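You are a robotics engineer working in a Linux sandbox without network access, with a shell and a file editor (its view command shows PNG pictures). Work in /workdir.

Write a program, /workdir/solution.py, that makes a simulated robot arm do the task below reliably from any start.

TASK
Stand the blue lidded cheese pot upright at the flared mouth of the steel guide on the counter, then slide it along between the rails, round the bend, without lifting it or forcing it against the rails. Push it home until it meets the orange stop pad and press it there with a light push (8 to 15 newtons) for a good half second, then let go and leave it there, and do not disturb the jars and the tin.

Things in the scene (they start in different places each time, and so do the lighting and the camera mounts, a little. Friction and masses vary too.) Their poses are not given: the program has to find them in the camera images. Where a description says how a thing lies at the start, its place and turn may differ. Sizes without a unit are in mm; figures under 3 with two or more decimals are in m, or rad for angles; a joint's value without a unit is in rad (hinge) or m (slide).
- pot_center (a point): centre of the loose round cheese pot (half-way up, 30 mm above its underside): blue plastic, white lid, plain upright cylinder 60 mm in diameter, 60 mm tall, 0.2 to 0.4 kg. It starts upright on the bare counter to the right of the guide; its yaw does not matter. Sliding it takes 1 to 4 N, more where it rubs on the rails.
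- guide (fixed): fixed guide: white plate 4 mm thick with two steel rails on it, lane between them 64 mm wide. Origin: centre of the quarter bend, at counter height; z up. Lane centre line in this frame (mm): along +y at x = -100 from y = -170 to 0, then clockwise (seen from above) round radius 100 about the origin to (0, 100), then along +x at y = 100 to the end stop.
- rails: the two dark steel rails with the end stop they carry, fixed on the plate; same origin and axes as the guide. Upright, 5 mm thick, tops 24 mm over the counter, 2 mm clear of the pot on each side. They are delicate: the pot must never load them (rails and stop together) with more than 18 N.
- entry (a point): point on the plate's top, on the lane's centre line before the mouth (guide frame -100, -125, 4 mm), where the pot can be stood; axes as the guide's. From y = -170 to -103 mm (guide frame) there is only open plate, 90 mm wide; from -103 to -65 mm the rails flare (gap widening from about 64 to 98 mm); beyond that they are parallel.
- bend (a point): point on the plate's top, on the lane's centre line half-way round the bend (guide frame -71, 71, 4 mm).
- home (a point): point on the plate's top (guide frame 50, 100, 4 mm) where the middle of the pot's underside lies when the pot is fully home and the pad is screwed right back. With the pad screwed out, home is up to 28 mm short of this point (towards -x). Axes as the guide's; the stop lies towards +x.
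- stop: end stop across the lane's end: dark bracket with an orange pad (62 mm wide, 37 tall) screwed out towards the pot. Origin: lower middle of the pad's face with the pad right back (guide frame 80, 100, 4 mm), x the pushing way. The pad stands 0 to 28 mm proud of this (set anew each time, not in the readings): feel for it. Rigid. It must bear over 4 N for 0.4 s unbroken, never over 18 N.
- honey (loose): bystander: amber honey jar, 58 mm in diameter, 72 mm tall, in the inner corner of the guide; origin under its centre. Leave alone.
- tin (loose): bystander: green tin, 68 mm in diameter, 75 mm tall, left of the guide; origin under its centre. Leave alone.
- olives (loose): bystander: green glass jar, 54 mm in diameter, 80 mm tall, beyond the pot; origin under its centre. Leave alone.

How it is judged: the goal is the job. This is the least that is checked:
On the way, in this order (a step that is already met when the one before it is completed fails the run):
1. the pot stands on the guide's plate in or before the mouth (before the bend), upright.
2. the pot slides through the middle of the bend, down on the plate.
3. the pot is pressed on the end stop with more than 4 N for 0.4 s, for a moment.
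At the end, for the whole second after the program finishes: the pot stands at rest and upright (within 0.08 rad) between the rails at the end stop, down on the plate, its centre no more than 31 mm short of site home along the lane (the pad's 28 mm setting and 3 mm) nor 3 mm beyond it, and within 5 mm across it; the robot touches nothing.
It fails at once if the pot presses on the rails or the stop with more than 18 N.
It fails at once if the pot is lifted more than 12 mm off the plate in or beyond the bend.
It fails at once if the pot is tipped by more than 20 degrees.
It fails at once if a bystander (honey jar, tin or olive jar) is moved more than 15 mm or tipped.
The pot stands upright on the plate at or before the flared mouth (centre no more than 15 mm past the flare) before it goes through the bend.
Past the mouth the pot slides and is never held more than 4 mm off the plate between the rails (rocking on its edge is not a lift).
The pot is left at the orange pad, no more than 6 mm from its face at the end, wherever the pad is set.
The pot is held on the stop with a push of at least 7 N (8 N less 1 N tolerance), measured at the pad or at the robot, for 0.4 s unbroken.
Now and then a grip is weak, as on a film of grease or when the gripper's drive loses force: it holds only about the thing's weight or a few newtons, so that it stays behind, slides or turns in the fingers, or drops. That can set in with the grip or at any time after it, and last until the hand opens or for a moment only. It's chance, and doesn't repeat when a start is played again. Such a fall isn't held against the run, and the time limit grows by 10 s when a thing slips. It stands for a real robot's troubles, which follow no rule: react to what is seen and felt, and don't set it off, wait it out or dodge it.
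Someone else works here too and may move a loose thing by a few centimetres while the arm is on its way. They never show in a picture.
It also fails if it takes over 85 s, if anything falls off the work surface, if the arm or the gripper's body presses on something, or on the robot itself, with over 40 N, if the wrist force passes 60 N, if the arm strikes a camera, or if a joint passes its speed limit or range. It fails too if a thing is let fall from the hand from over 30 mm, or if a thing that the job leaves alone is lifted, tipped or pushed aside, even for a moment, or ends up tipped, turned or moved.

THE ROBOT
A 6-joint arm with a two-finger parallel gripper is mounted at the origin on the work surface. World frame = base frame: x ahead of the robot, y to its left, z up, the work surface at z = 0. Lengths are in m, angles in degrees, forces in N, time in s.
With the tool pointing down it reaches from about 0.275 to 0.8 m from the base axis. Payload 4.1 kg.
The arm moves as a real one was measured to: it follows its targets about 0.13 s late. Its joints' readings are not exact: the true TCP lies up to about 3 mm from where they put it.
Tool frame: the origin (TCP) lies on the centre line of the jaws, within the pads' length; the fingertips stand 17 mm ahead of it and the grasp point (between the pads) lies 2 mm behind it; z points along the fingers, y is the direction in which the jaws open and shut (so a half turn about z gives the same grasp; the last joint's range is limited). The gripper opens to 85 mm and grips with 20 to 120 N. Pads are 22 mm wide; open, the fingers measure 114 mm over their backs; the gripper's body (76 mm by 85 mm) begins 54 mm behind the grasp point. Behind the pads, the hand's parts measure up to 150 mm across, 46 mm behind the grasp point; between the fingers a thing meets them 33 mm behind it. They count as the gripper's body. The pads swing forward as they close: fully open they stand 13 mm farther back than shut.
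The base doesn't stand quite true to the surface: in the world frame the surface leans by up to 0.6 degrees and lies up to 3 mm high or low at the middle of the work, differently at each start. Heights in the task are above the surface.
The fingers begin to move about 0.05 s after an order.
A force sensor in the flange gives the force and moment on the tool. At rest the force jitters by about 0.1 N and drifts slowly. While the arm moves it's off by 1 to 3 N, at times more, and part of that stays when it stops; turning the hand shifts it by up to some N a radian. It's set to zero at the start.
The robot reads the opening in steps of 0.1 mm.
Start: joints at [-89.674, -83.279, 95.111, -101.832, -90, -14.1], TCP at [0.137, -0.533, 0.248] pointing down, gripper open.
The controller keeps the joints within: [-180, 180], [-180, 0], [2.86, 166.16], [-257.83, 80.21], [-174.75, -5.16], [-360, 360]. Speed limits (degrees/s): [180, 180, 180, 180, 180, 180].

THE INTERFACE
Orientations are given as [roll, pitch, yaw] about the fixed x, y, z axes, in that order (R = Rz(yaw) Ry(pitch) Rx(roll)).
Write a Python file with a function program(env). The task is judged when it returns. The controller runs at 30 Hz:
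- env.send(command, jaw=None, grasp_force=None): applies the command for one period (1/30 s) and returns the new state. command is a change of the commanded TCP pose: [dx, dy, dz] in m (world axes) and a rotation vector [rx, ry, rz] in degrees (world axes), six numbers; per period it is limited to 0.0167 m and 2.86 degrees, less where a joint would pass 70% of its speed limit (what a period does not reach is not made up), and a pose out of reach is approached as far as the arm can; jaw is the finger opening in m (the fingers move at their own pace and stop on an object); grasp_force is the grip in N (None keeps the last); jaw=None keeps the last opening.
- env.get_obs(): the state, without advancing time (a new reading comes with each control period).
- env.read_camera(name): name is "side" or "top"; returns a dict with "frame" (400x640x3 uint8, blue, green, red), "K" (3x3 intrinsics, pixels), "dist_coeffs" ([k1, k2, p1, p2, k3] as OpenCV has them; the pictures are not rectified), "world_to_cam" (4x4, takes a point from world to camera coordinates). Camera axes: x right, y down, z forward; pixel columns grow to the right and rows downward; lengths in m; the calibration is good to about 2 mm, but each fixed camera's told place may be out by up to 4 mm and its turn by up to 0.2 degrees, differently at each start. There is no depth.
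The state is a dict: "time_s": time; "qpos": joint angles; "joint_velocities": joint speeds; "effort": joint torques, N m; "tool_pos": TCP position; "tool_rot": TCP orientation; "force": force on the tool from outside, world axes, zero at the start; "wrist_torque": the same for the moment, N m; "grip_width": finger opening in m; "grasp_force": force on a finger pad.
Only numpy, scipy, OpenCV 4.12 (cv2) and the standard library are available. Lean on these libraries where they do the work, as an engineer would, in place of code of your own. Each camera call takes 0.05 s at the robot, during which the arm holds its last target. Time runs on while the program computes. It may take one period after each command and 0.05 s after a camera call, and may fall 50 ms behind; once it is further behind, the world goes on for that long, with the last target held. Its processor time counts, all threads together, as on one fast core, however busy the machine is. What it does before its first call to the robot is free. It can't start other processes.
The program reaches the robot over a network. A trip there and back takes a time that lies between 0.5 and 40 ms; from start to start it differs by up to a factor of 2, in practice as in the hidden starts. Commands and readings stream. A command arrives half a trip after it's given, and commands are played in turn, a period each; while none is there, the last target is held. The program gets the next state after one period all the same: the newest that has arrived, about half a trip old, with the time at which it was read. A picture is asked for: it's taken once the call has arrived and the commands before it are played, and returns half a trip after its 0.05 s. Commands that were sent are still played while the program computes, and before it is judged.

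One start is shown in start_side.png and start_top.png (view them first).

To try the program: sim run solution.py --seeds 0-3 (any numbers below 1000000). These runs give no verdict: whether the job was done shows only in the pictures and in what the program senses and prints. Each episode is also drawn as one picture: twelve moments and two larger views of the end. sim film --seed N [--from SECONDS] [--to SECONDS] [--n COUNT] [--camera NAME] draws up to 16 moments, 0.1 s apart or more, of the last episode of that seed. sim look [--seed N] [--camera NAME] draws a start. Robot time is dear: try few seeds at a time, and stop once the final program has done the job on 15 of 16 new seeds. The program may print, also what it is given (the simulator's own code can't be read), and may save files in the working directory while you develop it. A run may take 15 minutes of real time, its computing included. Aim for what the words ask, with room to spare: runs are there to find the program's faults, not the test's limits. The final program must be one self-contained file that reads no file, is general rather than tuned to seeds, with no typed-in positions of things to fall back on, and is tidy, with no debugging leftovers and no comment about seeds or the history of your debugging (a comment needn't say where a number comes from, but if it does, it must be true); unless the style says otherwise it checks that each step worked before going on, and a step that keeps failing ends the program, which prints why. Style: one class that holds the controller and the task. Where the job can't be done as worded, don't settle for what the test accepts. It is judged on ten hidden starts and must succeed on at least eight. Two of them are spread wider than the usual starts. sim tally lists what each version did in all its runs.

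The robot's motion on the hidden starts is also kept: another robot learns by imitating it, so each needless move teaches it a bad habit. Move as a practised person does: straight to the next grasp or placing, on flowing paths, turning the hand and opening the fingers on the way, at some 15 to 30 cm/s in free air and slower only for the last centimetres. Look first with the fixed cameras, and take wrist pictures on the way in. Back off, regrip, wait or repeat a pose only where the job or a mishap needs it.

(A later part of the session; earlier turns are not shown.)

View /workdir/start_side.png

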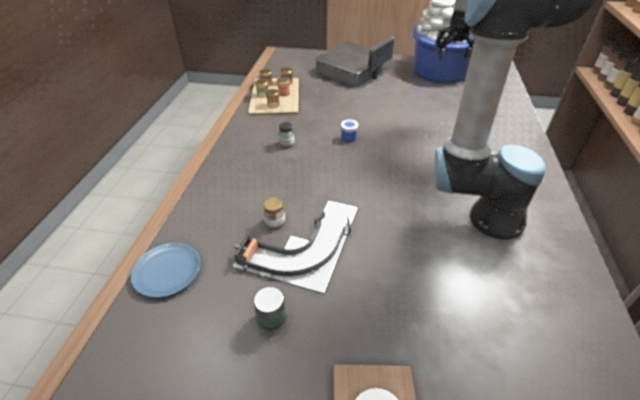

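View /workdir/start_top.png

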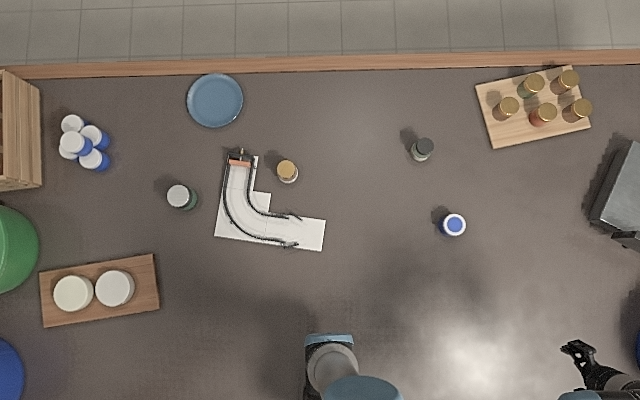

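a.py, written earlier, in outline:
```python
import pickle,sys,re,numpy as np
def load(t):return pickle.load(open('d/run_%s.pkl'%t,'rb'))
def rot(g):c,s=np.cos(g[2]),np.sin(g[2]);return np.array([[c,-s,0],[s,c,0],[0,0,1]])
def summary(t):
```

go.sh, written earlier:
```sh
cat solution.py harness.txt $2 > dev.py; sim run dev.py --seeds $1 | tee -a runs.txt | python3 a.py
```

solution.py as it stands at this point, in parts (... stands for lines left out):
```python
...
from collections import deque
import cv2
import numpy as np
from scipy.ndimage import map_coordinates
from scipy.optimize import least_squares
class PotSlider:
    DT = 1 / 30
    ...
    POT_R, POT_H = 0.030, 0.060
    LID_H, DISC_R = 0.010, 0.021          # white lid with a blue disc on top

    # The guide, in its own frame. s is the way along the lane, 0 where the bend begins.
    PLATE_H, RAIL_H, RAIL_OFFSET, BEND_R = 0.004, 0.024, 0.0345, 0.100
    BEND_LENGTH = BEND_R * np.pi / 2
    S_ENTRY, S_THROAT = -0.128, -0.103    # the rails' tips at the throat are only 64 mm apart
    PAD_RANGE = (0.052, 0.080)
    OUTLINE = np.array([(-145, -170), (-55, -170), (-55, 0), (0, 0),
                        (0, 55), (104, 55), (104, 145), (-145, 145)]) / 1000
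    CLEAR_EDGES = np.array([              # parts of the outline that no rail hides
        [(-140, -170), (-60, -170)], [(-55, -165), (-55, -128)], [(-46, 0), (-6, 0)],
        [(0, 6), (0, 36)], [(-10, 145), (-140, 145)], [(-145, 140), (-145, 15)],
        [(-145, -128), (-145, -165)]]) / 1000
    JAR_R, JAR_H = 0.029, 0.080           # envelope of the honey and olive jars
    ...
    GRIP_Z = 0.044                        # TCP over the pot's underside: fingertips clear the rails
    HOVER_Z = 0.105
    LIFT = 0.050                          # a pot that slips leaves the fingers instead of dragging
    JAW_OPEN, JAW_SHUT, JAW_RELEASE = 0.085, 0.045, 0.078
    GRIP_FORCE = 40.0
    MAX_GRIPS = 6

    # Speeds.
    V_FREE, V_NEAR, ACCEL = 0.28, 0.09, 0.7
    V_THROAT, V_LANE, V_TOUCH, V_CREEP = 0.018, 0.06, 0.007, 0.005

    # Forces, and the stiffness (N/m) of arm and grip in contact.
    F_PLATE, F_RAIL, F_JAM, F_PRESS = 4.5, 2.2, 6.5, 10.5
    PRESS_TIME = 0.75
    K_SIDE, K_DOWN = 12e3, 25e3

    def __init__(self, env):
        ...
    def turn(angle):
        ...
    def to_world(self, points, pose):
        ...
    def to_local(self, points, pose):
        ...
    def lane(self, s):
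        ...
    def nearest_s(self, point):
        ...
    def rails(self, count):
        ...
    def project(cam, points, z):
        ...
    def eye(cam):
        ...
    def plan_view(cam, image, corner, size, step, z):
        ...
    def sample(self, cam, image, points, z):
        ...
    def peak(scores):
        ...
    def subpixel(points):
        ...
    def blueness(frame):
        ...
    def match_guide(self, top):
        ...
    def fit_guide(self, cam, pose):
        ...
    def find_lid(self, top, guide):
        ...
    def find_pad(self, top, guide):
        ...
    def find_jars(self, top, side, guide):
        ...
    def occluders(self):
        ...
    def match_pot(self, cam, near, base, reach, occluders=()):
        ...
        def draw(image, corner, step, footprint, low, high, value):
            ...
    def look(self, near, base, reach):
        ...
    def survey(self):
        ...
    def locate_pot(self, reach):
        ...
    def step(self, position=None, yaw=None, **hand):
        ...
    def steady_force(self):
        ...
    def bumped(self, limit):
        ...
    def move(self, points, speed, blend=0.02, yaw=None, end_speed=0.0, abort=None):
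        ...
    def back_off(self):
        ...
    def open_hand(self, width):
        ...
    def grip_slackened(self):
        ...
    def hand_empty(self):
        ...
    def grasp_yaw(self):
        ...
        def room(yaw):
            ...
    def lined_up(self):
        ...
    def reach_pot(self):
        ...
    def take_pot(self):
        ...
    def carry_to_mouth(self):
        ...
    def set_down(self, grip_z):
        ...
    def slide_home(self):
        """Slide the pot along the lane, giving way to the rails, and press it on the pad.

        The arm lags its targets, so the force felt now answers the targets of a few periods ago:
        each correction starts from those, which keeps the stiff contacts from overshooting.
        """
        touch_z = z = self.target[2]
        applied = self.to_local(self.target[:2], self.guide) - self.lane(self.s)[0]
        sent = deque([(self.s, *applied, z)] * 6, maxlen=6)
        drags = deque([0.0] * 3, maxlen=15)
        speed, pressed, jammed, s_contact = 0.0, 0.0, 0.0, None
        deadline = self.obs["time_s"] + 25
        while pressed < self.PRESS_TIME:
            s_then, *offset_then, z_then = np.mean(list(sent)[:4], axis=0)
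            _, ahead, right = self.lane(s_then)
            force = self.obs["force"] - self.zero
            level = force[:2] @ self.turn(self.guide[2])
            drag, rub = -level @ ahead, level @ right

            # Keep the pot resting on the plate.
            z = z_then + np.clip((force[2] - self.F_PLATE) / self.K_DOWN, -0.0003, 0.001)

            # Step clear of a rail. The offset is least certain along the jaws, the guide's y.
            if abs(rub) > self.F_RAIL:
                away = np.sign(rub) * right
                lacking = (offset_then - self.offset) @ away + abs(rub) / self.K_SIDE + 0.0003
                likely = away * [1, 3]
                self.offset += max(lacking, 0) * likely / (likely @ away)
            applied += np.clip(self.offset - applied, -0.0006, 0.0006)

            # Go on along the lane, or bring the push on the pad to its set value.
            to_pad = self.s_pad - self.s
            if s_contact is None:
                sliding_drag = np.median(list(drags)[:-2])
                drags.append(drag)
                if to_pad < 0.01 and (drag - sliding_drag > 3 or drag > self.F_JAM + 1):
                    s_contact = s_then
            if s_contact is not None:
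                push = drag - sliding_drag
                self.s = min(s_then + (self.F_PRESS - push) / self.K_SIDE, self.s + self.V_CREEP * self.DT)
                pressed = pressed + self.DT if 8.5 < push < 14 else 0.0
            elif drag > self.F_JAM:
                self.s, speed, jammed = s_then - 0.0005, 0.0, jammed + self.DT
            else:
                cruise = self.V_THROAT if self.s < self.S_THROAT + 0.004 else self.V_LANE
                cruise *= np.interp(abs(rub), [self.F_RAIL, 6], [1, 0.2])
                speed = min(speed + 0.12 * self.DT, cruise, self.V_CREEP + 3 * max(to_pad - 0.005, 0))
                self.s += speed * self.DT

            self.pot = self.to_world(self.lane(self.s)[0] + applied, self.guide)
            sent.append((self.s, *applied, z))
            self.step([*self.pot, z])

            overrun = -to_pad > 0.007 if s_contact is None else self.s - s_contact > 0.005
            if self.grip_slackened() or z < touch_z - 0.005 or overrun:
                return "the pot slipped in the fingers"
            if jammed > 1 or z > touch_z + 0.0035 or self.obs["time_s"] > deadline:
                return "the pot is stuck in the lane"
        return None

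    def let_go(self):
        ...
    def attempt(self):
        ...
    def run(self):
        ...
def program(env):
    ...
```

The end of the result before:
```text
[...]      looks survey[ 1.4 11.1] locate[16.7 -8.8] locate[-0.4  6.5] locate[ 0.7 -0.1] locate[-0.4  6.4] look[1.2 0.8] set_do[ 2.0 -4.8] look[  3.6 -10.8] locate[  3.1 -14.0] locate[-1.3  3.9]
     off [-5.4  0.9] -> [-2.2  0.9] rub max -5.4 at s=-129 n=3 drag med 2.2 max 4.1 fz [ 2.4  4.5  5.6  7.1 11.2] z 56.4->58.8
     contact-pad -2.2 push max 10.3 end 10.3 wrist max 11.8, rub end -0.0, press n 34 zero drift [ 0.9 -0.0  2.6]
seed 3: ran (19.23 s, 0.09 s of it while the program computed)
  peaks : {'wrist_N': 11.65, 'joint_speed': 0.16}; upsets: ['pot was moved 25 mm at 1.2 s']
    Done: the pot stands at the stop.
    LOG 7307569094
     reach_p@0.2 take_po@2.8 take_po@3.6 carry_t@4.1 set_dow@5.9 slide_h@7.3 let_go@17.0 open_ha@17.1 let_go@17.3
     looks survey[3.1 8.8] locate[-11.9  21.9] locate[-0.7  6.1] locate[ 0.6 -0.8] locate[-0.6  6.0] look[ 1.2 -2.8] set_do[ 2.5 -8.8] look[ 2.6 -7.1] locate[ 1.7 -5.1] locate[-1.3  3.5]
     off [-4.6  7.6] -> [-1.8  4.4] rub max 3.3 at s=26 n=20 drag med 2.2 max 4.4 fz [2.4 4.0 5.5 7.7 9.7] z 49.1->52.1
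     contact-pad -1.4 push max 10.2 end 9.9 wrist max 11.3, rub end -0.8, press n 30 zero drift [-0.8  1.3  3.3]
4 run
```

```bash
cd /workdir; python3 a.py 7308619039 3.0 7.0 2; echo; python3 a.py 7308374016 9.4 10.4 1; python3 a.py 7308374016 15.6 17.6 2; cat > ov.py <<'E'
from a import *;import cv2
from solution import PotSlider as P
rows=[]
for t in sys.argv[1:]:
    d=load(t);row=[]
    for n,i,o,c in d['pics'][1:]:
        e=[e for e in d['ev'] if e[2]==i]
        if n!='side' or not e:continue
        e=e[-1] if i==d['pics'][-1][1] else e[0];p=e[5] if e[5] is not None else e[3]
        u,v=P.project(c,p,e[4]+.03)[0].astype(int);k=6;h=22
        im=cv2.resize(c['frame'][v-h:v+h,u-h:u+h],None,fx=k,fy=k,interpolation=cv2.INTER_CUBIC)
        ring=np.array([(np.cos(a),np.sin(a)) for a in np.linspace(0,6.283,30)])*.03
        for z in(0,.06):
            for q in (P.project(c,p+ring,e[4]+z)-[u-h,v-h]+.5)*k:cv2.circle(im,tuple(q.astype(int)),1,(0,0,255),-1)
        cv2.putText(im,e[1][:8]+' %.1f'%o['time_s'],(2,14),0,.5,(0,255,255));row.append(im)
    for j in range(0,len(row),7):rows.append(np.hstack((row[j:j+7]+[row[0]*0]*7)[:7]))
cv2.imwrite('z.png',np.vstack(rows))
E
python3 ov.py 7308075741 7308374016 7308619039 7307569094
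```

View /workdir/z.png

```text
ove:take_pot 3.01 [ -46.1 -496.5   49.9] [ 0.0 -0.0 10.2] [-0.8  0.5  0.3] w85.4 g0 [0.0 0.0] 
ove:take_pot 3.08 [ -46.1 -496.5   45.8] [ 0.0 -0.0  8.5] [-0.1  0.8  0.1] w85.4 g0 [0.0 0.0] 
ove:take_pot 3.14 [ -46.1 -496.5   44.0] [-0.0  0.0  5.3] [ 0.1  0.6 -0.2] w85.4 g0 [0.0 0.0] 
take_pot 3.21 [ -46.1 -496.5   44.0] [-0.1  0.1  2.1] [-0.3  0.3 -0.3] w85.4 g0 [0.0 0.0] 
take_pot 3.27 [ -46.1 -496.5   44.0] [-0.1  0.1  0.6] [-0.2  0.8 -0.2] w85.4 g0 [0.0 0.0] 
take_pot 3.34 [ -46.1 -496.5   44.0] [-0.0  0.0  0.2] [0.7 0.7 1.0] w79.9 g0 [0.0 0.0] 
take_pot 3.41 [ -46.1 -496.5   44.0] [-0.0  0.0  0.1] [0.5 1.4 0.8] w70.9 g0 [0.0 0.0] 
take_pot 3.48 [ -46.1 -496.5   44.0] [-0.0  0.0  0.0] [0.4 1.0 1.0] w61.4 g0 [0.0 0.0] 
take_pot 3.54 [ -46.1 -496.5   44.0] [ 0.2 -0.2  0.4] [ 0.9 -0.5  3.8] w58.8 g45 [0.0 0.0] 
rry_to_mouth 3.66 [ -46.1 -496.5   45.3] [ 0.2 -0.2 -0.9] [ 0.5 -0.9  5.9] w58.8 g45 [0.0 0.0] 
rry_to_mouth 3.73 [ -46.1 -496.5   49.5] [-0.1  0.0 -4.8] [-0.8 -0.2 -0.5] w58.8 g44 [0.0 0.0] 
rry_to_mouth 3.79 [ -46.1 -496.5   57.0] [ -0.3   0.3 -10.1] [-0.9  0.5 -1.1] w58.8 g44 [0.0 0.0] 
rry_to_mouth 3.86 [ -46.1 -496.5   67.6] [ -0.3   0.3 -15.5] [-0.3 -0.1 -0.6] w58.8 g44 [0.0 0.0] 
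rry_to_mouth 3.92 [ -46.2 -495.9   78.3] [ -0.2  -0.3 -18.0] [-0.4  1.4 -0.6] w58.8 g44 [0.0 0.0] 
rry_to_mouth 3.99 [ -46.6 -493.2   85.8] [  0.3  -2.9 -15.6] [ 0.2  1.1 -0.5] w58.8 g44 [0.0 0.0] 
rry_to_mouth 4.06 [ -47.3 -488.2   90.7] [  0.9  -6.4 -11.5] [ 1.2  0.1 -1.4] w58.8 g44 [0.0 0.0] 
rry_to_mouth 4.12 [ -48.4 -480.7   93.5] [  1.5 -10.4  -7.6] [-1.6 -1.3  0.4] w58.8 g44 [0.0 0.0] 
rry_to_mouth 4.19 [ -50.0 -469.9   94.0] [  2.2 -15.4  -3.7] [-1.0  0.0  1.0] w58.8 g44 [0.0 0.0] 
rry_to_mouth 4.26 [ -52.0 -456.1   94.0] [  3.0 -20.6  -1.4] [ 1.5 -1.0 -0.1] w58.8 g44 [0.0 0.0] 
rry_to_mouth 4.33 [ -54.5 -439.2   94.0] [  3.7 -25.9  -0.6] [ 1.3 -0.9 -0.7] w59.2 g31 [0.0 0.0] 
rry_to_mouth 4.39 [ -57.2 -420.8   94.0] [  4.4 -29.7  -0.3] [-2.0 -1.5  0.3] w59.3 g20 [0.0 0.0] 
rry_to_mouth 4.46 [ -59.9 -402.4   94.0] [  4.6 -31.1  -0.3] [-1.5  0.6  0.1] w58.5 g48 [0.0 0.0] 
rry_to_mouth 4.53 [ -62.6 -384.0   94.0] [  4.8 -31.6  -0.2] [-2.6 -0.4  0.7] w58.5 g48 [0.0 0.0] 
rry_to_mouth 4.59 [ -65.3 -365.6   94.0] [  4.8 -31.8  -0.2] [-0.3  0.1 -0.5] w58.5 g48 [0.0 0.0] 
rry_to_mouth 4.66 [ -67.9 -347.2   94.0] [  4.9 -31.8  -0.2] [-0.7  0.4  0.8] w58.5 g48 [0.0 0.0] 
rry_to_mouth 4.72 [ -70.6 -328.8   94.0] [  4.9 -31.8  -0.2] [0.6 0.2 0.1] w58.5 g48 [0.0 0.0] 
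rry_to_mouth 4.79 [ -73.3 -310.4   94.0] [  4.9 -31.8  -0.2] [ 0.7  1.6 -0.7] w58.5 g48 [0.0 0.0] 
rry_to_mouth 4.86 [ -76.0 -292.0   94.0] [  4.9 -31.8  -0.2] [ 1.0  0.3 -2.0] w58.5 g48 [0.0 0.0] 
rry_to_mouth 4.92 [ -78.7 -273.6   94.0] [  4.9 -31.8  -0.2] [-1.8 -1.0 -1.2] w58.5 g48 [0.0 0.0] 
rry_to_mouth 4.99 [ -81.4 -255.2   94.0] [  4.9 -31.8  -0.2] [-1.7 -0.7 -3.3] w58.5 g48 [0.0 0.0] 
rry_to_mouth 5.06 [ -84.1 -236.8   94.0] [  4.9 -31.8  -0.2] [-1.1 -0.5 -1.6] w58.5 g48 [0.0 0.0] 
rry_to_mouth 5.12 [ -86.8 -218.4   94.0] [  4.9 -31.8  -0.2] [ 0.1 -1.7 -1.4] w58.5 g48 [0.0 0.0] 
rry_to_mouth 5.19 [ -89.5 -200.0   94.0] [  4.9 -31.8  -0.2] [ 0.2 -0.0 -2.0] w58.5 g48 [0.0 0.0] 
rry_to_mouth 5.26 [ -92.2 -181.6   94.0] [  4.9 -31.8  -0.2] [0.6 0.6 0.4] w58.5 g48 [0.0 0.0] 
rry_to_mouth 5.33 [ -94.6 -164.7   94.0] [  4.7 -30.3  -0.2] [ 0.3  0.9 -1.1] w58.5 g48 [0.0 0.0] 
rry_to_mouth 5.39 [ -96.6 -151.0   94.0] [  4.1 -26.6  -0.2] [-1.9  2.6 -1.1] w58.5 g48 [0.0 0.0] 
rry_to_mouth 5.46 [ -98.2 -140.2   93.6] [  3.3 -21.8   0.2] [-1.0  0.0 -1.0] w58.5 g48 [0.0 0.0] 
rry_to_mouth 5.53 [ -99.3 -132.7   92.3] [  2.5 -16.5   1.3] [-2.9  1.0 -0.6] w58.5 g48 [0.0 0.0] 
rry_to_mouth 5.59 [ -99.9 -128.6   89.9] [  1.6 -10.9   2.9] [-2.0  2.4 -0.2] w58.5 g48 [0.0 0.0] 
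rry_to_mouth 5.66 [-100.0 -128.0   85.5] [ 0.7 -5.0  5.6] [-0.8  1.1 -0.6] w58.5 g48 [0.0 0.0] 
rry_to_mouth 5.72 [-100.0 -128.0   82.9] [ 0.2 -1.7  5.2] [0.3 0.7 0.6] w58.5 g48 [0.0 0.0] 
set_down 5.85 [-100.0 -128.0   80.6] [-0.2 -0.1  2.5] [-0.9 -0.3 -0.3] w58.5 g48 [0.0 0.0] 
set_down 5.92 [-100.0 -128.0   75.3] [-0.1 -0.0  6.1] [-1.3  0.2  0.8] w58.5 g48 [0.0 0.0] 
set_down 5.98 [-100.0 -128.0   69.3] [-0.1  0.0  8.7] [-0.4  0.3  0.4] w58.5 g48 [0.0 0.0] 
set_down 6.05 [-100.0 -128.0   63.9] [-0.0  0.0  9.2] [-2.2  0.7  1.2] w58.5 g48 [0.0 0.0] 
set_down 6.12 [-100.0 -128.0   60.2] [-0.1  0.0  7.6] [-1.0  0.2 -0.3] w58.5 g48 [0.0 0.0] 
set_down 6.18 [-100.0 -128.0   57.5] [-0.2  0.1  5.6] [-1.1  1.4 -0.7] w58.5 g48 [0.0 0.0] 
set_down 6.25 [-100.0 -128.0   55.7] [-0.2  0.1  4.0] [ 0.1 -0.4 -0.5] w58.5 g48 [0.0 0.0] 
set_down 6.32 [-100.0 -128.0   54.5] [-0.2  0.1  2.8] [ 0.0  0.0 -0.4] w58.5 g48 [0.0 0.0] 
set_down 6.38 [-100.0 -128.0   53.6] [-0.0 -0.0  2.2] [-9.7  0.9 26.7] w58.5 g51 [0.0 0.0] 
slide_home 6.50 [-100.6 -127.9   56.4] [ 1.1 -0.2 -0.5] [-2.1 -0.1 11.2] w58.5 g49 [-5.4  0.9] drag -1.1 rub -5.4
slide_home 6.57 [-101.8 -127.2   55.8] [ 1.8 -0.8  0.3] [ 0.9 -0.0  2.4] w58.5 g49 [-5.4  0.9] drag 0.3 rub 1.7
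slide_home 6.63 [-103.0 -126.1   55.9] [ 2.1 -1.5  0.1] [ 0.8 -1.0  4.3] w58.5 g49 [-5.4  0.9] drag 1.3 rub 0.7
slide_home 6.70 [-104.2 -124.9   56.0] [ 2.2 -2.0  0.1] [ 2.1 -0.9  3.2] w58.5 g49 [-5.4  0.9] drag 1.4 rub 1.0
slide_home 6.77 [-104.2 -123.7   55.8] [ 1.0 -2.1  0.2] [ 2.6 -0.5  3.5] w58.5 g49 [-2.2  0.9] drag 0.6 rub 2.3
slide_home 6.83 [-103.0 -122.5   55.9] [-0.7 -2.2  0.1] [ 0.8 -1.8  5.5] w58.5 g49 [-2.2  0.9] drag 1.1 rub 2.1
slide_home 6.90 [-102.2 -121.3   55.9] [-1.2 -2.3  0.1] [-0.8 -1.8  5.5] w58.5 g49 [-2.2  0.9] drag 1.7 rub 0.1
slide_home 6.97 [-102.2 -120.1   55.9] [-0.5 -2.3  0.1] [-0.5 -1.9  5.4] w58.5 g49 [-2.2  0.9] drag 1.6 rub -0.6

slide_home 9.41 [-98.8 -96.7  48.7] [ 0.1 -2.4  0.1] [ 0.4 -0.9  3.4] w58.9 g44 [1.2 1.8] drag 2.4 rub -0.5
slide_home 9.44 [-98.8 -95.9  48.7] [ 0.1 -2.5  0.2] [ 0.1 -1.7  4.1] w58.9 g44 [1.2 1.8] drag 0.9 rub 0.4
slide_home 9.47 [-98.8 -95.1  48.7] [ 0.1 -2.8  0.2] [ 0.5 -2.0  4.0] w58.9 g44 [1.2 1.8] drag 1.7 rub 0.1
slide_home 9.51 [-98.8 -94.1  48.7] [ 0.1 -3.1  0.2] [ 0.4 -1.8  4.3] w58.9 g44 [1.2 1.8] drag 2.0 rub 0.5
slide_home 9.54 [-98.8 -92.9  48.7] [ 0.2 -3.5  0.2] [ 0.6 -1.0  4.3] w58.9 g44 [1.2 1.8] drag 1.8 rub 0.4
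slide_home 9.57 [-98.8 -91.7  48.7] [ 0.2 -4.0  0.2] [ 1.0 -0.9  5.1] w58.9 g44 [1.2 1.8] drag 1.0 rub 0.6
slide_home 9.61 [-98.8 -90.3  48.7] [ 0.2 -4.5  0.1] [ 0.2 -1.2  4.8] w58.9 g44 [1.2 1.8] drag 0.9 rub 1.0
slide_home 9.64 [-98.8 -88.7  48.7] [ 0.2 -4.9  0.2] [ 0.3 -2.1  4.1] w58.9 g44 [1.2 1.8] drag 1.2 rub 0.2
slide_home 9.68 [-98.8 -87.1  48.7] [ 0.2 -5.4  0.2] [ 1.4 -1.7  3.8] w58.9 g44 [1.2 1.8] drag 2.1 rub 0.3
slide_home 9.71 [-98.8 -85.3  48.7] [ 0.2 -5.9  0.2] [ 0.9 -1.1  4.8] w58.9 g44 [1.2 1.8] drag 1.7 rub 1.4
slide_home 9.74 [-98.8 -83.3  48.7] [ 0.2 -6.4  0.1] [ 0.6 -2.0  5.6] w58.9 g44 [1.2 1.8] drag 1.1 rub 0.9
slide_home 9.78 [-98.8 -81.3  48.7] [ 0.2 -6.9  0.1] [-0.8 -1.9  5.1] w58.9 g44 [1.2 1.8] drag 2.0 rub 0.6
slide_home 9.81 [-98.8 -79.3  48.7] [ 0.2 -7.2  0.1] [ 0.5 -2.4  5.2] w58.9 g44 [1.2 1.8] drag 1.9 rub -0.8
slide_home 9.84 [-98.8 -77.3  48.7] [ 0.2 -7.3  0.1] [ 0.5 -2.0  4.6] w58.9 g44 [1.2 1.8] drag 2.4 rub 0.5
slide_home 9.88 [-98.8 -75.3  48.7] [ 0.2 -7.5  0.2] [ 0.2 -1.5  4.3] w58.9 g44 [1.2 1.8] drag 2.0 rub 0.5
slide_home 9.91 [-98.8 -73.3  48.7] [ 0.2 -7.5  0.2] [-0.1 -1.5  4.1] w58.9 g44 [1.2 1.8] drag 1.5 rub 0.2
slide_home 9.94 [-98.8 -71.3  48.7] [ 0.2 -7.6  0.2] [ 0.1 -1.8  3.7] w58.9 g44 [1.2 1.8] drag 1.5 rub -0.1
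slide_home 9.97 [-98.8 -69.3  48.7] [ 0.2 -7.6  0.2] [ 0.0 -1.5  3.7] w58.9 g44 [1.2 1.8] drag 1.8 rub 0.1
slide_home 10.01 [-98.8 -67.3  48.7] [ 0.2 -7.6  0.2] [ 1.0 -1.6  4.7] w58.9 g44 [1.2 1.8] drag 1.5 rub 0.0
slide_home 10.04 [-98.8 -65.3  48.7] [ 0.2 -7.6  0.2] [ 1.5 -2.6  5.4] w58.9 g44 [1.2 1.8] drag 1.6 rub 1.0
slide_home 10.07 [-98.8 -63.3  48.7] [ 0.2 -7.6  0.1] [-1.4 -3.9  7.6] w58.9 g44 [1.2 1.8] drag 2.6 rub 1.5
slide_home 10.11 [-98.8 -61.3  48.8] [ 0.1 -7.8  0.1] [-6.5 -6.2 12.5] w58.9 g45 [1.2 1.8] drag 3.9 rub -1.4
slide_home 10.14 [-99.4 -60.9  49.0] [ 0.6 -6.4 -0.1] [-7.6 -8.0 14.1] w58.9 g45 [0.3 1.8] drag 6.2 rub -6.5
slide_home 10.18 [-99.8 -66.8  49.1] [ 0.8  1.3 -0.1] [-6.0 -4.5 10.8] w58.9 g45 [0.2 1.8] drag 8.0 rub -7.6
slide_home 10.21 [-99.8 -66.7  49.0] [ 0.6  2.4 -0.0] [-0.8  0.8  2.3] w58.9 g44 [0.2 1.8] drag 4.5 rub -6.0
slide_home 10.24 [-99.8 -66.4  48.7] [0.4 2.0 0.2] [0.7 0.5 0.3] w58.9 g44 [0.2 1.8] drag -0.8 rub -0.8
slide_home 10.28 [-99.8 -66.0  48.7] [0.3 1.0 0.2] [ 0.5 -0.5  1.4] w58.9 g44 [0.2 1.8] drag -0.5 rub 0.7
slide_home 10.31 [-99.8 -65.5  48.9] [0.2 0.0 0.0] [1.0 0.6 3.0] w58.9 g44 [0.2 1.8] drag 0.5 rub 0.5
slide_home 10.34 [-99.8 -64.8  48.9] [ 0.2 -0.8 -0.0] [1.1 0.8 3.3] w58.9 g44 [0.2 1.8] drag -0.6 rub 1.0
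slide_home 10.38 [-99.8 -64.0  48.8] [ 0.2 -1.5  0.1] [ 1.4 -0.4  2.3] w58.9 g44 [0.2 1.8] drag -0.8 rub 1.1
slide_home 15.61 [ 38.4 101.3  48.2] [-0.6  0.1  0.2] [-1.5 -0.0  4.0] w58.9 g44 [0.2 1.3] drag 1.6 rub 0.1
slide_home 15.68 [ 38.8 101.3  48.1] [-0.6  0.0  0.2] [-1.8 -0.0  4.4] w58.9 g44 [0.2 1.3] drag 2.0 rub 0.2
slide_home 15.74 [ 39.1 101.3  48.1] [-0.6  0.1  0.2] [-1.8  0.7  4.1] w58.9 g44 [0.2 1.3] drag 2.2 rub -0.3
slide_home 15.81 [ 39.4 101.3  48.1] [-0.6  0.1  0.2] [-1.4  0.6  4.2] w58.9 g44 [0.2 1.3] drag 1.5 rub -0.4
slide_home 15.88 [ 39.8 101.3  48.1] [-0.6  0.1  0.2] [-2.2  0.2  4.3] w58.9 g44 [0.2 1.3] drag 2.1 rub -0.0
slide_home 15.94 [ 40.1 101.3  48.1] [-0.6  0.1  0.2] [-1.8  0.2  4.6] w58.9 g44 [0.2 1.3] drag 2.1 rub -1.0
slide_home 16.01 [ 40.4 101.3  48.2] [-0.7  0.1  0.1] [-6.7 -0.4  8.5] w58.9 g44 [0.2 1.3] drag 3.7 rub -0.2
slide_home 16.07 [ 40.3 101.3  48.3] [-0.5  0.1 -0.0] [-9.5 -0.6  9.9] w58.9 g45 [0.2 1.3] drag 8.8 rub 0.3 push 6.9
slide_home 16.14 [ 40.5 101.3  48.4] [-0.6  0.1 -0.0] [-9.4 -0.6  8.6] w58.9 g45 [0.2 1.3] drag 9.7 rub 1.2 push 7.9
slide_home 16.21 [ 40.6 101.3  48.5] [-0.6  0.1 -0.1] [-10.4  -0.9   8.9] w58.9 g45 [0.2 1.3] drag 9.8 rub 0.8 push 8.0
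slide_home 16.27 [ 40.6 101.3  48.6] [-0.6  0.1 -0.2] [-10.4  -0.6   8.6] w58.9 g45 [0.2 1.3] drag 10.9 rub 0.5 push 9.0
slide_home 16.34 [ 40.7 101.3  48.6] [-0.7  0.1 -0.2] [-10.1  -0.7   7.5] w58.9 g45 [0.2 1.3] drag 10.3 rub 0.5 push 8.5
slide_home 16.41 [ 40.7 101.3  48.7] [-0.7  0.1 -0.2] [-11.2  -0.8   8.3] w58.9 g45 [0.2 1.3] drag 10.7 rub 0.8 push 8.8
slide_home 16.48 [ 40.8 101.3  48.7] [-0.8  0.1 -0.2] [-10.9  -0.6   7.0] w58.9 g44 [0.2 1.3] drag 11.0 rub 0.7 push 9.2
slide_home 16.54 [ 40.9 101.3  48.7] [-0.8  0.1 -0.3] [-11.2  -0.6   7.2] w58.9 g44 [0.2 1.3] drag 10.8 rub 0.8 push 8.9
slide_home 16.61 [ 40.9 101.3  48.8] [-0.8  0.1 -0.3] [-11.4  -0.5   7.0] w58.9 g44 [0.2 1.3] drag 10.9 rub 0.7 push 9.0
slide_home 16.68 [ 41.0 101.3  48.8] [-0.9  0.1 -0.3] [-11.5  -0.5   6.2] w58.9 g44 [0.2 1.3] drag 10.7 rub 0.6 push 8.9
slide_home 16.74 [ 41.0 101.3  48.9] [-0.9  0.1 -0.4] [-11.3  -0.4   6.9] w58.9 g44 [0.2 1.3] drag 11.3 rub 0.4 push 9.5
slide_home 16.81 [ 41.0 101.3  48.9] [-0.9  0.1 -0.4] [-11.7  -0.3   6.4] w58.9 g44 [0.2 1.3] drag 11.6 rub 0.8 push 9.8
slide_home 16.88 [ 41.0 101.3  48.9] [-0.9  0.1 -0.4] [-11.8  -0.7   5.9] w58.9 g44 [0.2 1.3] drag 11.6 rub 0.6 push 9.8
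slide_home 16.94 [ 41.0 101.3  48.9] [-0.9  0.1 -0.4] [-11.8  -0.5   6.2] w58.9 g44 [0.2 1.3] drag 11.8 rub 0.6 push 10.0
slide_home 17.01 [ 41.1 101.3  48.9] [-0.9  0.1 -0.4] [-11.8  -0.6   5.7] w58.9 g44 [0.2 1.3] drag 11.7 rub 0.6 push 9.8
slide_home 17.07 [ 41.1 101.3  49.0] [-0.9  0.1 -0.4] [-11.8  -0.9   5.4] w58.9 g44 [0.2 1.3] drag 12.0 rub 0.8 push 10.2
slide_home 17.14 [ 41.1 101.3  49.0] [-0.9  0.1 -0.5] [-11.8  -0.7   5.4] w58.9 g44 [0.2 1.3] drag 12.0 rub 0.6 push 10.1
let_go 17.21 [ 40.7 101.3  49.0] [-0.5  0.1 -0.4] [-11.5   0.1   5.1] w58.9 g44 [0.2 1.3] 
let_go 17.27 [ 40.3 101.3  49.0] [-0.2  0.1 -0.4] [-8.7  0.1  3.1] w58.9 g44 [0.2 1.3] 
open_hand 17.34 [ 40.3 101.3  49.0] [-0.3  0.1 -0.4] [-4.2  0.0 -1.7] w59.5 g19 [0.2 1.3] 
open_hand 17.41 [ 40.3 101.3  49.0] [ 0.0  0.1 -0.1] [-0.6  0.1  1.8] w68.2 g0 [0.2 1.3] 
move:let_go 17.48 [ 40.3 101.3  50.3] [ 0.0  0.0 -1.3] [-0.2  0.5  2.4] w77.1 g0 [0.2 1.3] 
move:let_go 17.54 [ 40.3 101.3  54.5] [-0.1  0.0 -5.1] [-0.2  0.8  1.6] w78.0 g0 [0.2 1.3]
```

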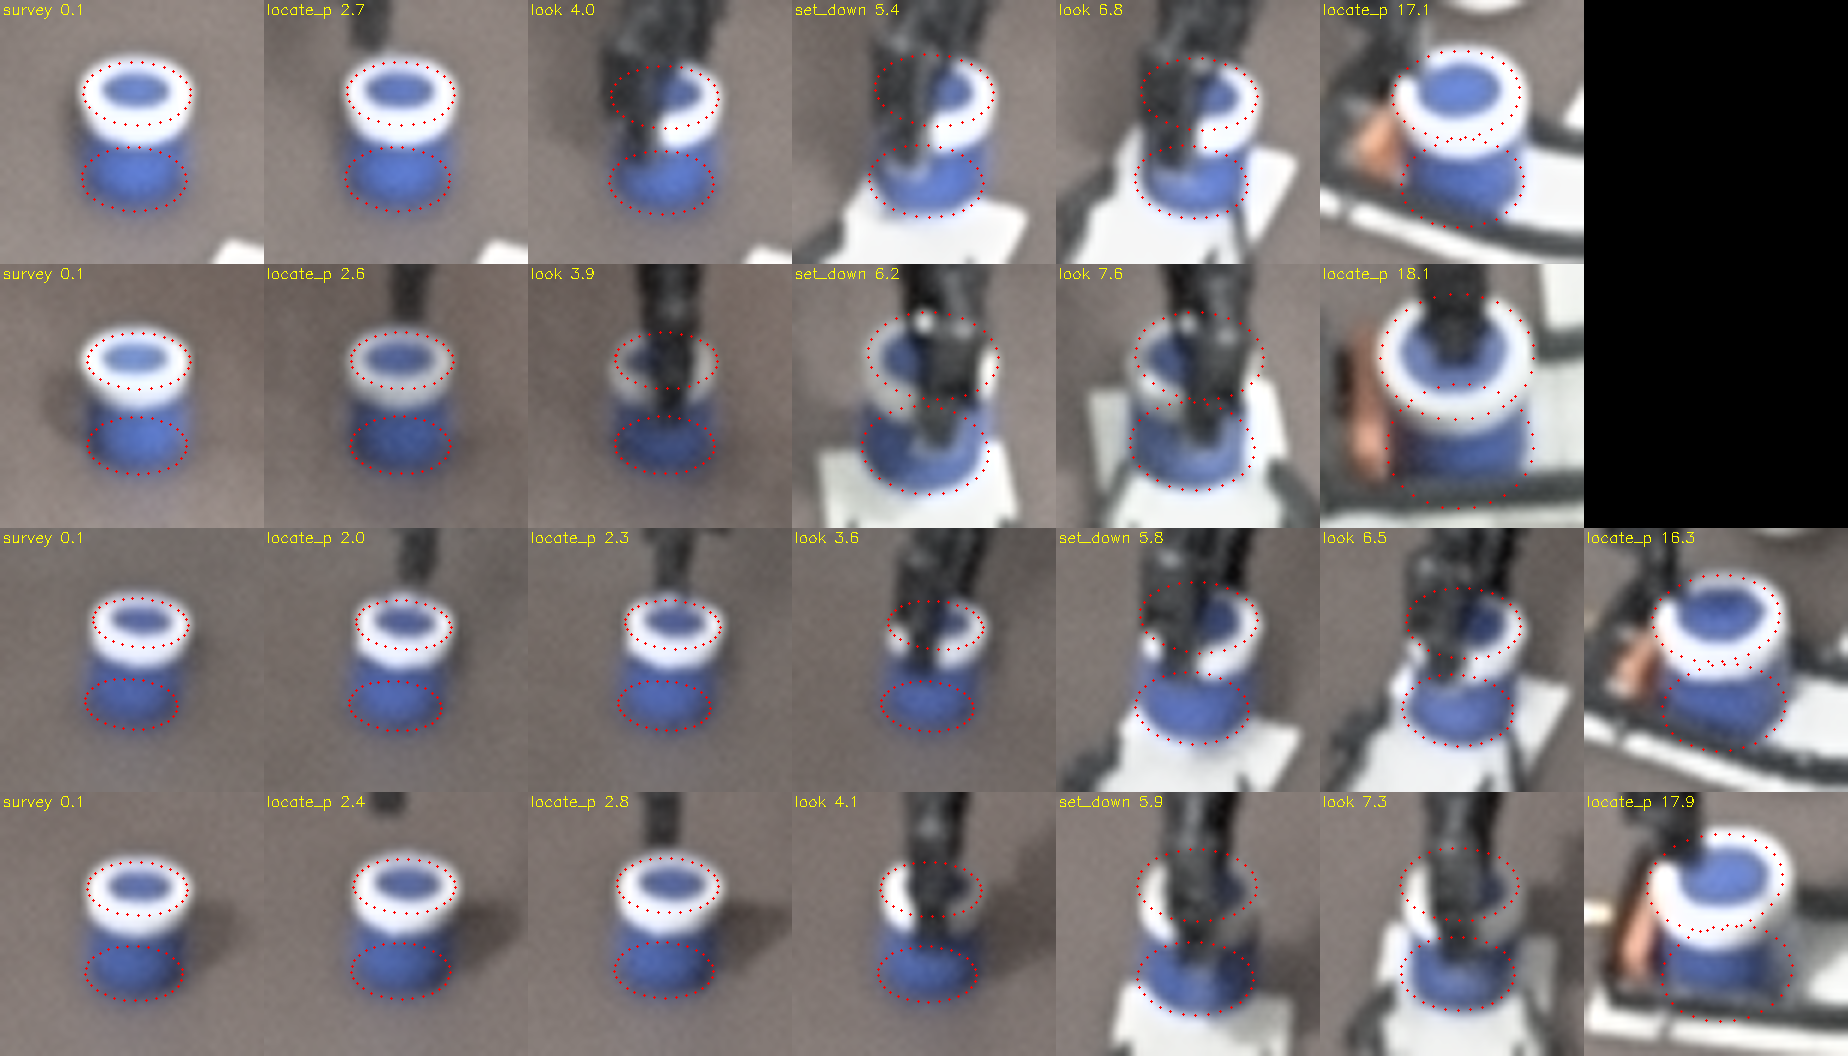

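```bash
cd /workdir; python3 - <<'E'
s=open('solution.py').read()
def rep(a,b):
    global s
    assert s.count(a)==1,a
    s=s.replace(a,b)
rep("""        applied = self.to_local(self.target[:2], self.guide) - self.lane(self.s)[0]
        sent = deque([(self.s, *applied, z)] * 6, maxlen=6)
""","""        s_start = self.s
        off_centre = self.to_local(self.target[:2], self.guide) - self.offset - self.lane(self.s)[0]
        sent = deque([(self.s, *self.offset, z)] * 6, maxlen=6)
""")
rep("if abs(rub) > self.F_RAIL:","if abs(rub) > self.F_RAIL and s_then > s_start + 0.001:")
rep("""                self.offset += max(lacking, 0) * likely / (likely @ away)
            applied += np.clip(self.offset - applied, -0.0006, 0.0006)
""","""                self.offset += np.clip(lacking, 0, 0.001) * likely / (likely @ away)
""")
rep("""            self.pot = self.to_world(self.lane(self.s)[0] + applied, self.guide)
            sent.append((self.s, *applied, z))
""","""            fading = np.interp(self.s - s_start, [0, 0.012], [1, 0]) * off_centre
            self.pot = self.to_world(self.lane(self.s)[0] + self.offset + fading, self.guide)
            sent.append((self.s, *self.offset, z))
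""")
rep("cruise = self.V_THROAT if self.s < self.S_THROAT + 0.004 else self.V_LANE","cruise = self.V_MOUTH if self.s < self.S_RAILS else self.V_LANE")
rep("V_THROAT, V_LANE, V_TOUCH, V_CREEP = 0.018,","V_MOUTH, V_LANE, V_TOUCH, V_CREEP = 0.024,")
rep("    PAD_RANGE =","    S_RAILS = -0.062                      # past the blunt ends of the parallel rails\n    PAD_RANGE =")
rep("6.5, 10.5","6.5, 11.0")
rep("8.5 < push","9 < push")
open('solution.py','w').write(s)
E
cat > probe.txt <<'E'
_slide=PotSlider.slide_home;_sl=PotSlider.grip_slackened
def _probe(p):
    if hasattr(p,'probed'):return _slide(p)
    p.probed=1
    print('look offset',p.offset*1e3)
    for stop in(-.035,.160):
        p.grip_slackened=lambda:_sl(p) or p.s>stop
        r=_slide(p);p.grip_slackened=lambda:_sl(p)
        if p.s<=stop:return r
        for i in range(14):p.step()
        _,a,n=p.lane(p.s);nw=np.r_[p.turn(p.guide[2])@n,0];out=[]
        for sg in(1,-1):
            for i in range(80):
                p.step(p.target+sg*nw*.00012)
                if i>12 and -sg*(p.obs['force']-p.zero)@nw>4.5 or -sg*(p.obs['force']-p.zero)@nw>8 and i>6:break
            out.append((p.to_local(p.obs['tool_pos'][:2],p.guide)-p.lane(p.s)[0])@n)
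        print('TRUTH',stop,np.round(np.mean(out)*n*1e3,2),'play %.1f'%((out[0]-out[1])*1e3))
        p.offset+=(np.mean(out)-p.offset@n)*n
        p.move([[*p.to_world(p.lane(p.s)[0]+p.offset,p.guide),p.target[2]]],.02)
        p.__dict__.setdefault('truth',[]).append(np.mean(out))
    return _slide(p)
PotSlider.slide_home=_probe
E
sh go.sh 4-15 probe.txt | tee probe_out.txt
```

```text
seed 4: ran (26.88 s, 0.14 s of it while the program computed)
  peaks : {'wrist_N': 13.37, 'joint_speed': 0.17}
    look offset [-3.56673304  8.58850577]
    TRUTH -0.035 [-0.97  0.  ] play 4.3
    TRUTH 0.16 [-0.    2.36] play 4.4
    Done: the pot stands at the stop.
    LOG 7423853786
     reach_p@0.2 take_po@2.4 take_po@3.2 carry_t@3.7 set_dow@5.3 slide_h@6.8 _probe@10.6 _probe@13.9 slide_h@14.1 _probe@17.8 _probe@21.4 slide_h@21.6 let_go@24.5 open_ha@24.7 let_go@24.8
     looks survey[ 0.1 -2.2] locate[-1.1 -0.5] locate[-0.6  6.0] look[ 0.2 -6.4] set_do[ 1.4 -6.7] look[ 2.5 -1.7] locate[0.5 4.3] locate[-1.3  4.1]
     off [-3.6  8.6] -> [0.5 2.9] rub max 4.5 at s=128 n=25 drag med 1.7 max 4.2 fz [ 0.9  3.1  4.2  6.0 10.0] z 48.2->47.8
     contact-pad -1.1 push max 10.8 end 9.9 wrist max 13.1, rub end 0.8, press n 29 zero drift [-0.9 -0.2  2.4]
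seed 5: ran (28.25 s, 0.15 s of it while the program computed)
  peaks : {'wrist_N': 13.55, 'joint_speed': 0.19}
    3.7 s: the pot slipped out of the hand; taking a new grip.
    look offset [-2.68012008  2.28951275]
    TRUTH -0.035 [-1.99  0.  ] play 4.4
    TRUTH 0.16 [-0.    0.82] play 4.5
    Done: the pot stands at the stop.
    LOG 7428420404
     reach_p@0.2 take_po@2.0 take_po@2.8 carry_t@3.3 open_ha@3.7 reach_p@4.1 take_po@4.4 take_po@5.2 carry_t@5.7 set_dow@7.6 slide_h@8.7 _probe@12.2 _probe@15.2 slide_h@15.4 _probe@18.9 _probe@22.3 slide_h@22.5 let_go@25.9 open_ha@26.1 let_go@26.2
     looks survey[2.8 7.2] locate[ 0.3 -0.4] locate[0.0 5.8] look[0.4 0.6] locate[0.0 0.1] locate[-0.0  5.7] locate[0.1 0.1] locate[0.0 5.7] look[0.0 0.5] set_do[ 1.1 -8.5] look[  1.6 -10.0] locate[  0.7 -11.2] locate[-1.0  3.6]
     off [-2.7  2.3] -> [-2.0  0.8] rub max -3.5 at s=-34 n=4 drag med 2.7 max 5.2 fz [2.3 4.2 5.3 7.1 9.9] z 50.7->53.6
     contact-pad -1.2 push max 10.8 end 10.2 wrist max 13.6, rub end 1.5, press n 34 zero drift [0.1 0.2 2.2]
seed 6: ran (26.28 s, 0.12 s of it while the program computed)
  peaks : {'wrist_N': 13.45, 'joint_speed': 0.22}
    look offset [ 0.6996692  10.07939156]
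    TRUTH -0.035 [ 0.01 -0.  ] play 4.3
    TRUTH 0.16 [-0.    2.76] play 4.4
    Done: the pot stands at the stop.
    LOG 7423957406
     reach_p@0.2 take_po@2.4 take_po@3.2 carry_t@3.7 set_dow@5.7 slide_h@7.1 _probe@10.9 _probe@13.5 slide_h@13.7 _probe@17.6 _probe@21.1 slide_h@21.3 let_go@24.0 open_ha@24.1 let_go@24.3
     looks survey[-3.1 -1.0] locate[-1.2  0.5] locate[-0.7  6.6] look[-1.0 -5.8] set_do[ 2.3 -9.0] look[ 2.5 -3.7] locate[3.7 1.7] locate[-0.9  4.0]
     off [ 0.7 10.1] -> [2.1 2.8] rub max 5.3 at s=44 n=26 drag med 1.7 max 4.3 fz [ 0.4  3.3  4.5  6.0 10.4] z 49.2->49.5
     contact-pad -2.4 push max 10.5 end 10.1 wrist max 12.6, rub end 1.1, press n 34 zero drift [ 0.6 -0.3  1.6]
seed 7: ran (26.85 s, 0.14 s of it while the program computed)
  peaks : {'wrist_N': 15.18, 'joint_speed': 0.17}
    look offset [-4.37192679  3.97277448]
    TRUTH -0.035 [-1.89  0.  ] play 4.3
    TRUTH 0.16 [-0.    2.64] play 4.5
    Done: the pot stands at the stop.
    LOG 7421586712
     reach_p@0.2 take_po@2.6 take_po@3.4 carry_t@3.9 set_dow@5.8 slide_h@7.0 _probe@10.6 _probe@13.8 slide_h@14.0 _probe@17.5 _probe@21.0 slide_h@21.2 let_go@24.5 open_ha@24.7 let_go@24.8
     looks survey[6.1 4.0] locate[ 0.2 -0.5] locate[-0.8  5.6] look[ 1.5 -3.4] set_do[-0.8 -5.6] look[-0.8 -4.5] locate[-0.8 -6.0] locate[-1.4  3.5]
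     off [-4.4  4.0] -> [-1.9  2.6] rub max -3.1 at s=-34 n=7 drag med 2.5 max 4.2 fz [1.7 4.3 5.7 7.1 8.5] z 50.1->53.3
     contact-pad -0.7 push max 10.7 end 10.4 wrist max 13.0, rub end 1.4, press n 33 zero drift [0.2 0.1 1.7]
seed 8: ran (14.36 s, 0.09 s of it while the program computed)
  peaks : {'wrist_N': 8.17, 'joint_speed': 0.22}; upsets: ['pot was moved 16 mm at 1.5 s']
    3.6 s: the pot is not seen in the hand; taking a new grip.
    6.5 s: the pot is not seen in the hand; taking a new grip.
    10.2 s: the pot is not seen in the hand; taking a new grip.
    Stopped the pot is not to be seen standing under the hand
    LOG 7449258601
     reach_p@0.2 take_po@2.4 take_po@3.2 open_ha@3.7 reach_p@4.0 take_po@5.2 take_po@6.0 open_ha@6.5 reach_p@6.9 take_po@8.9 take_po@9.7 open_ha@10.2 reach_p@10.5
     looks survey[-0.5 -7.6] locate[ 8.7 13.4] locate[-0.1  6.5] locate[-0.9 -1.5] locate[-0.1  6.3] lookNone locateNone locateNone locate[  0.5 -14.7] locate[-0.1  6.1] locate[-0.9  6.7] locate[-0.1  6.4] locate[ 0.4 -0.5] locate[-0.2  6.4] lookNone locateNone locateNone locate[  2.4 -14.8] locate[-0.1  6.2] locateNone locate[0.4 8.2] locate[-0.1  6.6] locate[-0.1 -1.2] locate[-0.2  6.4] lookNone locateNone locateNone locate[  0.2 -15.3] locate[-0.2  6.3] locateNone locateNone locateNone
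seed 9: ran (26.71 s, 0.12 s of it while the program computed)
  peaks : {'wrist_N': 12.74, 'joint_speed': 0.2}; upsets: ['pot was moved 22 mm at 2.3 s']
    look offset [-1.02069183 -0.19813169]
    TRUTH -0.035 [-1.92  0.  ] play 4.5
    TRUTH 0.16 [ 0.   -4.01] play 4.5
    Done: the pot stands at the stop.
    LOG 7454485583
     reach_p@0.2 take_po@3.4 take_po@4.2 carry_t@4.7 set_dow@6.1 slide_h@7.6 _probe@11.0 _probe@13.6 slide_h@13.8 _probe@17.4 _probe@21.0 slide_h@21.2 let_go@24.4 open_ha@24.5 let_go@24.7
     looks survey[-5.5 15.3] locate[-18.8 -11.1] locate[-1.2  5.8] locate[0.6 0.2] locate[-1.2  5.7] look[3.3 2.3] set_do[ 0.6 -9.9] look[-0.7 -6.8] locate[-1.8 -5.1] locate[-1.3  3.9]
     off [-1.0 -0.2] -> [-1.5 -4.0] rub max 3.5 at s=79 n=5 drag med 1.7 max 3.4 fz [1.2 3.0 4.1 5.9 9.4] z 48.4->47.9
     contact-pad -0.5 push max 10.5 end 10.5 wrist max 12.9, rub end 0.0, press n 33 zero drift [-0.3  0.5  4.0]
seed 10: ran (26.41 s, 0.13 s of it while the program computed)
  peaks : {'wrist_N': 11.69, 'joint_speed': 0.17}
    look offset [-2.12675665  3.85758901]
    TRUTH -0.035 [-1.15  0.  ] play 4.3
    TRUTH 0.16 [ 0.   -0.36] play 4.5
    Done: the pot stands at the stop.
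    LOG 7453872228
     reach_p@0.2 take_po@2.1 take_po@2.9 carry_t@3.4 set_dow@5.5 slide_h@6.8 _probe@10.4 _probe@13.4 slide_h@13.6 _probe@17.2 _probe@20.7 slide_h@20.9 let_go@24.1 open_ha@24.2 let_go@24.4
     looks survey[4.8 2.4] locate[0.2 0.4] locate[-0.2  6.3] look[ 0.6 -4.4] set_do[ 1.0 -2.8] look[ 1.4 -1.1] locate[1.5 1.7] locate[-1.1  3.8]
     off [-2.1  3.9] -> [-0.5 -0.4] rub max 4.4 at s=74 n=10 drag med 1.9 max 3.7 fz [2.8 3.6 4.6 6.2 9.0] z 49.3->49.9
     contact-pad -0.9 push max 10.8 end 10.8 wrist max 12.0, rub end 1.5, press n 33 zero drift [-0.2 -0.5  4.3]
seed 11: ran (27.45 s, 0.14 s of it while the program computed)
  peaks : {'wrist_N': 13.33, 'joint_speed': 0.23}
    look offset [-4.36353892  4.13328651]
    TRUTH -0.035 [-2.17  0.  ] play 4.3
    TRUTH 0.16 [-0.    0.48] play 4.4
    Done: the pot stands at the stop.
    LOG 7458267682
     reach_p@0.2 take_po@2.2 take_po@3.0 carry_t@3.5 set_dow@5.7 slide_h@7.5 _probe@11.0 _probe@14.2 slide_h@14.4 _probe@17.9 _probe@21.4 slide_h@21.6 let_go@25.1 open_ha@25.2 let_go@25.4
     looks survey[11.6 -0.6] locate[-1.9  0.0] locate[-0.5  6.7] look[ 1.0 -3.0] set_do[ 0.3 -7.4] look[0.7 0.7] locate[-2.1  2.3] locate[-1.1  4.2]
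     off [-4.4  4.1] -> [-1.8  0.5] rub max 3.7 at s=87 n=10 drag med 1.9 max 3.5 fz [ 2.5  3.6  4.7  6.4 10.0] z 46.4->47.5
     contact-pad -0.5 push max 10.7 end 10.7 wrist max 12.7, rub end 1.7, press n 34 zero drift [-0.5 -0.9  2.6]
seed 12: ran (27.55 s, 0.13 s of it while the program computed)
  peaks : {'wrist_N': 13.23, 'joint_speed': 0.23}
    look offset [-4.41478916  2.52485039]
    TRUTH -0.035 [-1.64  0.  ] play 4.4
    TRUTH 0.16 [-0.    0.74] play 4.4
    Done: the pot stands at the stop.
    LOG 7474613687
     reach_p@0.2 take_po@2.8 take_po@3.6 carry_t@4.1 set_dow@5.9 slide_h@7.8 _probe@11.3 _probe@14.5 slide_h@14.7 _probe@18.2 _probe@21.6 slide_h@21.8 let_go@25.2 open_ha@25.3 let_go@25.5
     looks survey[ 4.3 -6.2] locate[ 0.7 -1.6] locate[-0.9  5.7] look[ 4.3 -5.0] set_do[-0.7 -9.7] look[-1.6  1.1] locate[-2.9  4.7] locate[-1.0  3.8]
     off [-4.4  2.5] -> [-1.6  0.7] rub max -3.8 at s=-130 n=10 drag med 2.1 max 4.3 fz [ 1.7  3.2  4.8  6.8 10.0] z 46.0->47.1
     contact-pad -0.0 push max 10.6 end 10.0 wrist max 12.5, rub end 0.1, press n 31 zero drift [ 2.0 -0.1  3.8]
seed 13: ran (26.75 s, 0.12 s of it while the program computed)
  peaks : {'wrist_N': 12.03, 'joint_speed': 0.17}; upsets: ['pot was moved 32 mm at 1.6 s']
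    look offset [-1.96119352  2.77356376]
    TRUTH -0.035 [-0.66  0.  ] play 4.3
    TRUTH 0.16 [ 0.   -0.38] play 4.5
    Done: the pot stands at the stop.
    LOG 7480013148
     reach_p@0.2 take_po@3.1 take_po@3.9 carry_t@4.4 set_dow@5.9 slide_h@7.3 _probe@10.8 _probe@13.9 slide_h@14.1 _probe@17.6 _probe@21.2 slide_h@21.4 let_go@24.4 open_ha@24.6 let_go@24.8
     looks survey[-5.7  1.7] locate[-16.8 -26.6] locate[-0.7  5.7] locate[0.0 0.8] locate[-0.7  5.7] look[0.1 0.5] set_do[ 1.8 -9.5] look[ 2.0 -7.9] locate[ 1.5 -6.3] locate[-1.3  4.0]
     off [-2.0  2.8] -> [-0.5 -0.4] rub max 3.5 at s=105 n=6 drag med 1.5 max 4.2 fz [2.4 3.6 4.5 6.0 9.7] z 49.0->49.5
     contact-pad -2.2 push max 10.7 end 10.5 wrist max 12.3, rub end 0.5, press n 30 zero drift [-0.1  0.8  3.5]
seed 14: ran (26.1 s, 0.07 s of it while the program computed)
  peaks : {'wrist_N': 16.0, 'joint_speed': 0.25}
    look offset [0.22319622 8.02624382]
    TRUTH -0.035 [-1.64  0.  ] play 4.5
    TRUTH 0.16 [-0.    1.13] play 4.4
    Done: the pot stands at the stop.
    LOG 7477997306
     reach_p@0.2 take_po@2.0 take_po@2.8 carry_t@3.3 set_dow@4.8 slide_h@6.4 _probe@10.1 _probe@12.6 slide_h@12.8 _probe@16.6 _probe@20.2 slide_h@20.4 let_go@23.8 open_ha@23.9 let_go@24.1
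     looks survey[ 5.7 -3.4] locate[ 0.0 -0.3] locate[-0.3  6.2] look[ 0.8 -6.1] set_do[ 0.8 -7.4] look[-0.8 -1.8] locate[-4.3  3.7] locate[-0.8  4.2]
     off [0.2 8.0] -> [0.1 1.1] rub max 5.4 at s=46 n=27 drag med 1.6 max 4.8 fz [ 0.6  2.8  4.4  6.7 11.3] z 47.8->48.1
     contact-pad 0.5 push max 10.6 end 10.3 wrist max 12.8, rub end 0.5, press n 34 zero drift [-1.3  0.6  3.2]
seed 15: ran (26.37 s, 0.12 s of it while the program computed)
  peaks : {'wrist_N': 13.87, 'joint_speed': 0.21}
    look offset [-2.52110713  1.24387773]
    TRUTH -0.035 [-1.58  0.  ] play 4.4
    TRUTH 0.16 [-0.   1.3] play 4.5
    Done: the pot stands at the stop.
    LOG 7482764740
     reach_p@0.2 take_po@2.5 take_po@3.3 carry_t@3.8 set_dow@5.7 slide_h@7.0 _probe@10.4 _probe@13.5 slide_h@13.7 _probe@17.2 _probe@20.2 slide_h@20.4 let_go@24.1 open_ha@24.2 let_go@24.4
     looks survey[-2.3  7.8] locate[0.4 0.1] locate[-0.7  6.0] look[ 1.9 -2.3] set_do[  2.6 -10.0] look[ 1.0 -4.6] locate[ 1.3 -5.4] locate[-1.1  3.9]
     off [-2.5  1.2] -> [-1.6  1.3] rub max -2.8 at s=-34 n=4 drag med 2.1 max 4.6 fz [3.6 4.4 5.4 6.9 9.7] z 49.9->52.8
     contact-pad 1.3 push max 10.5 end 10.4 wrist max 12.2, rub end 0.8, press n 35 zero drift [ 0.1 -0.8  4.4]
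12 run
```

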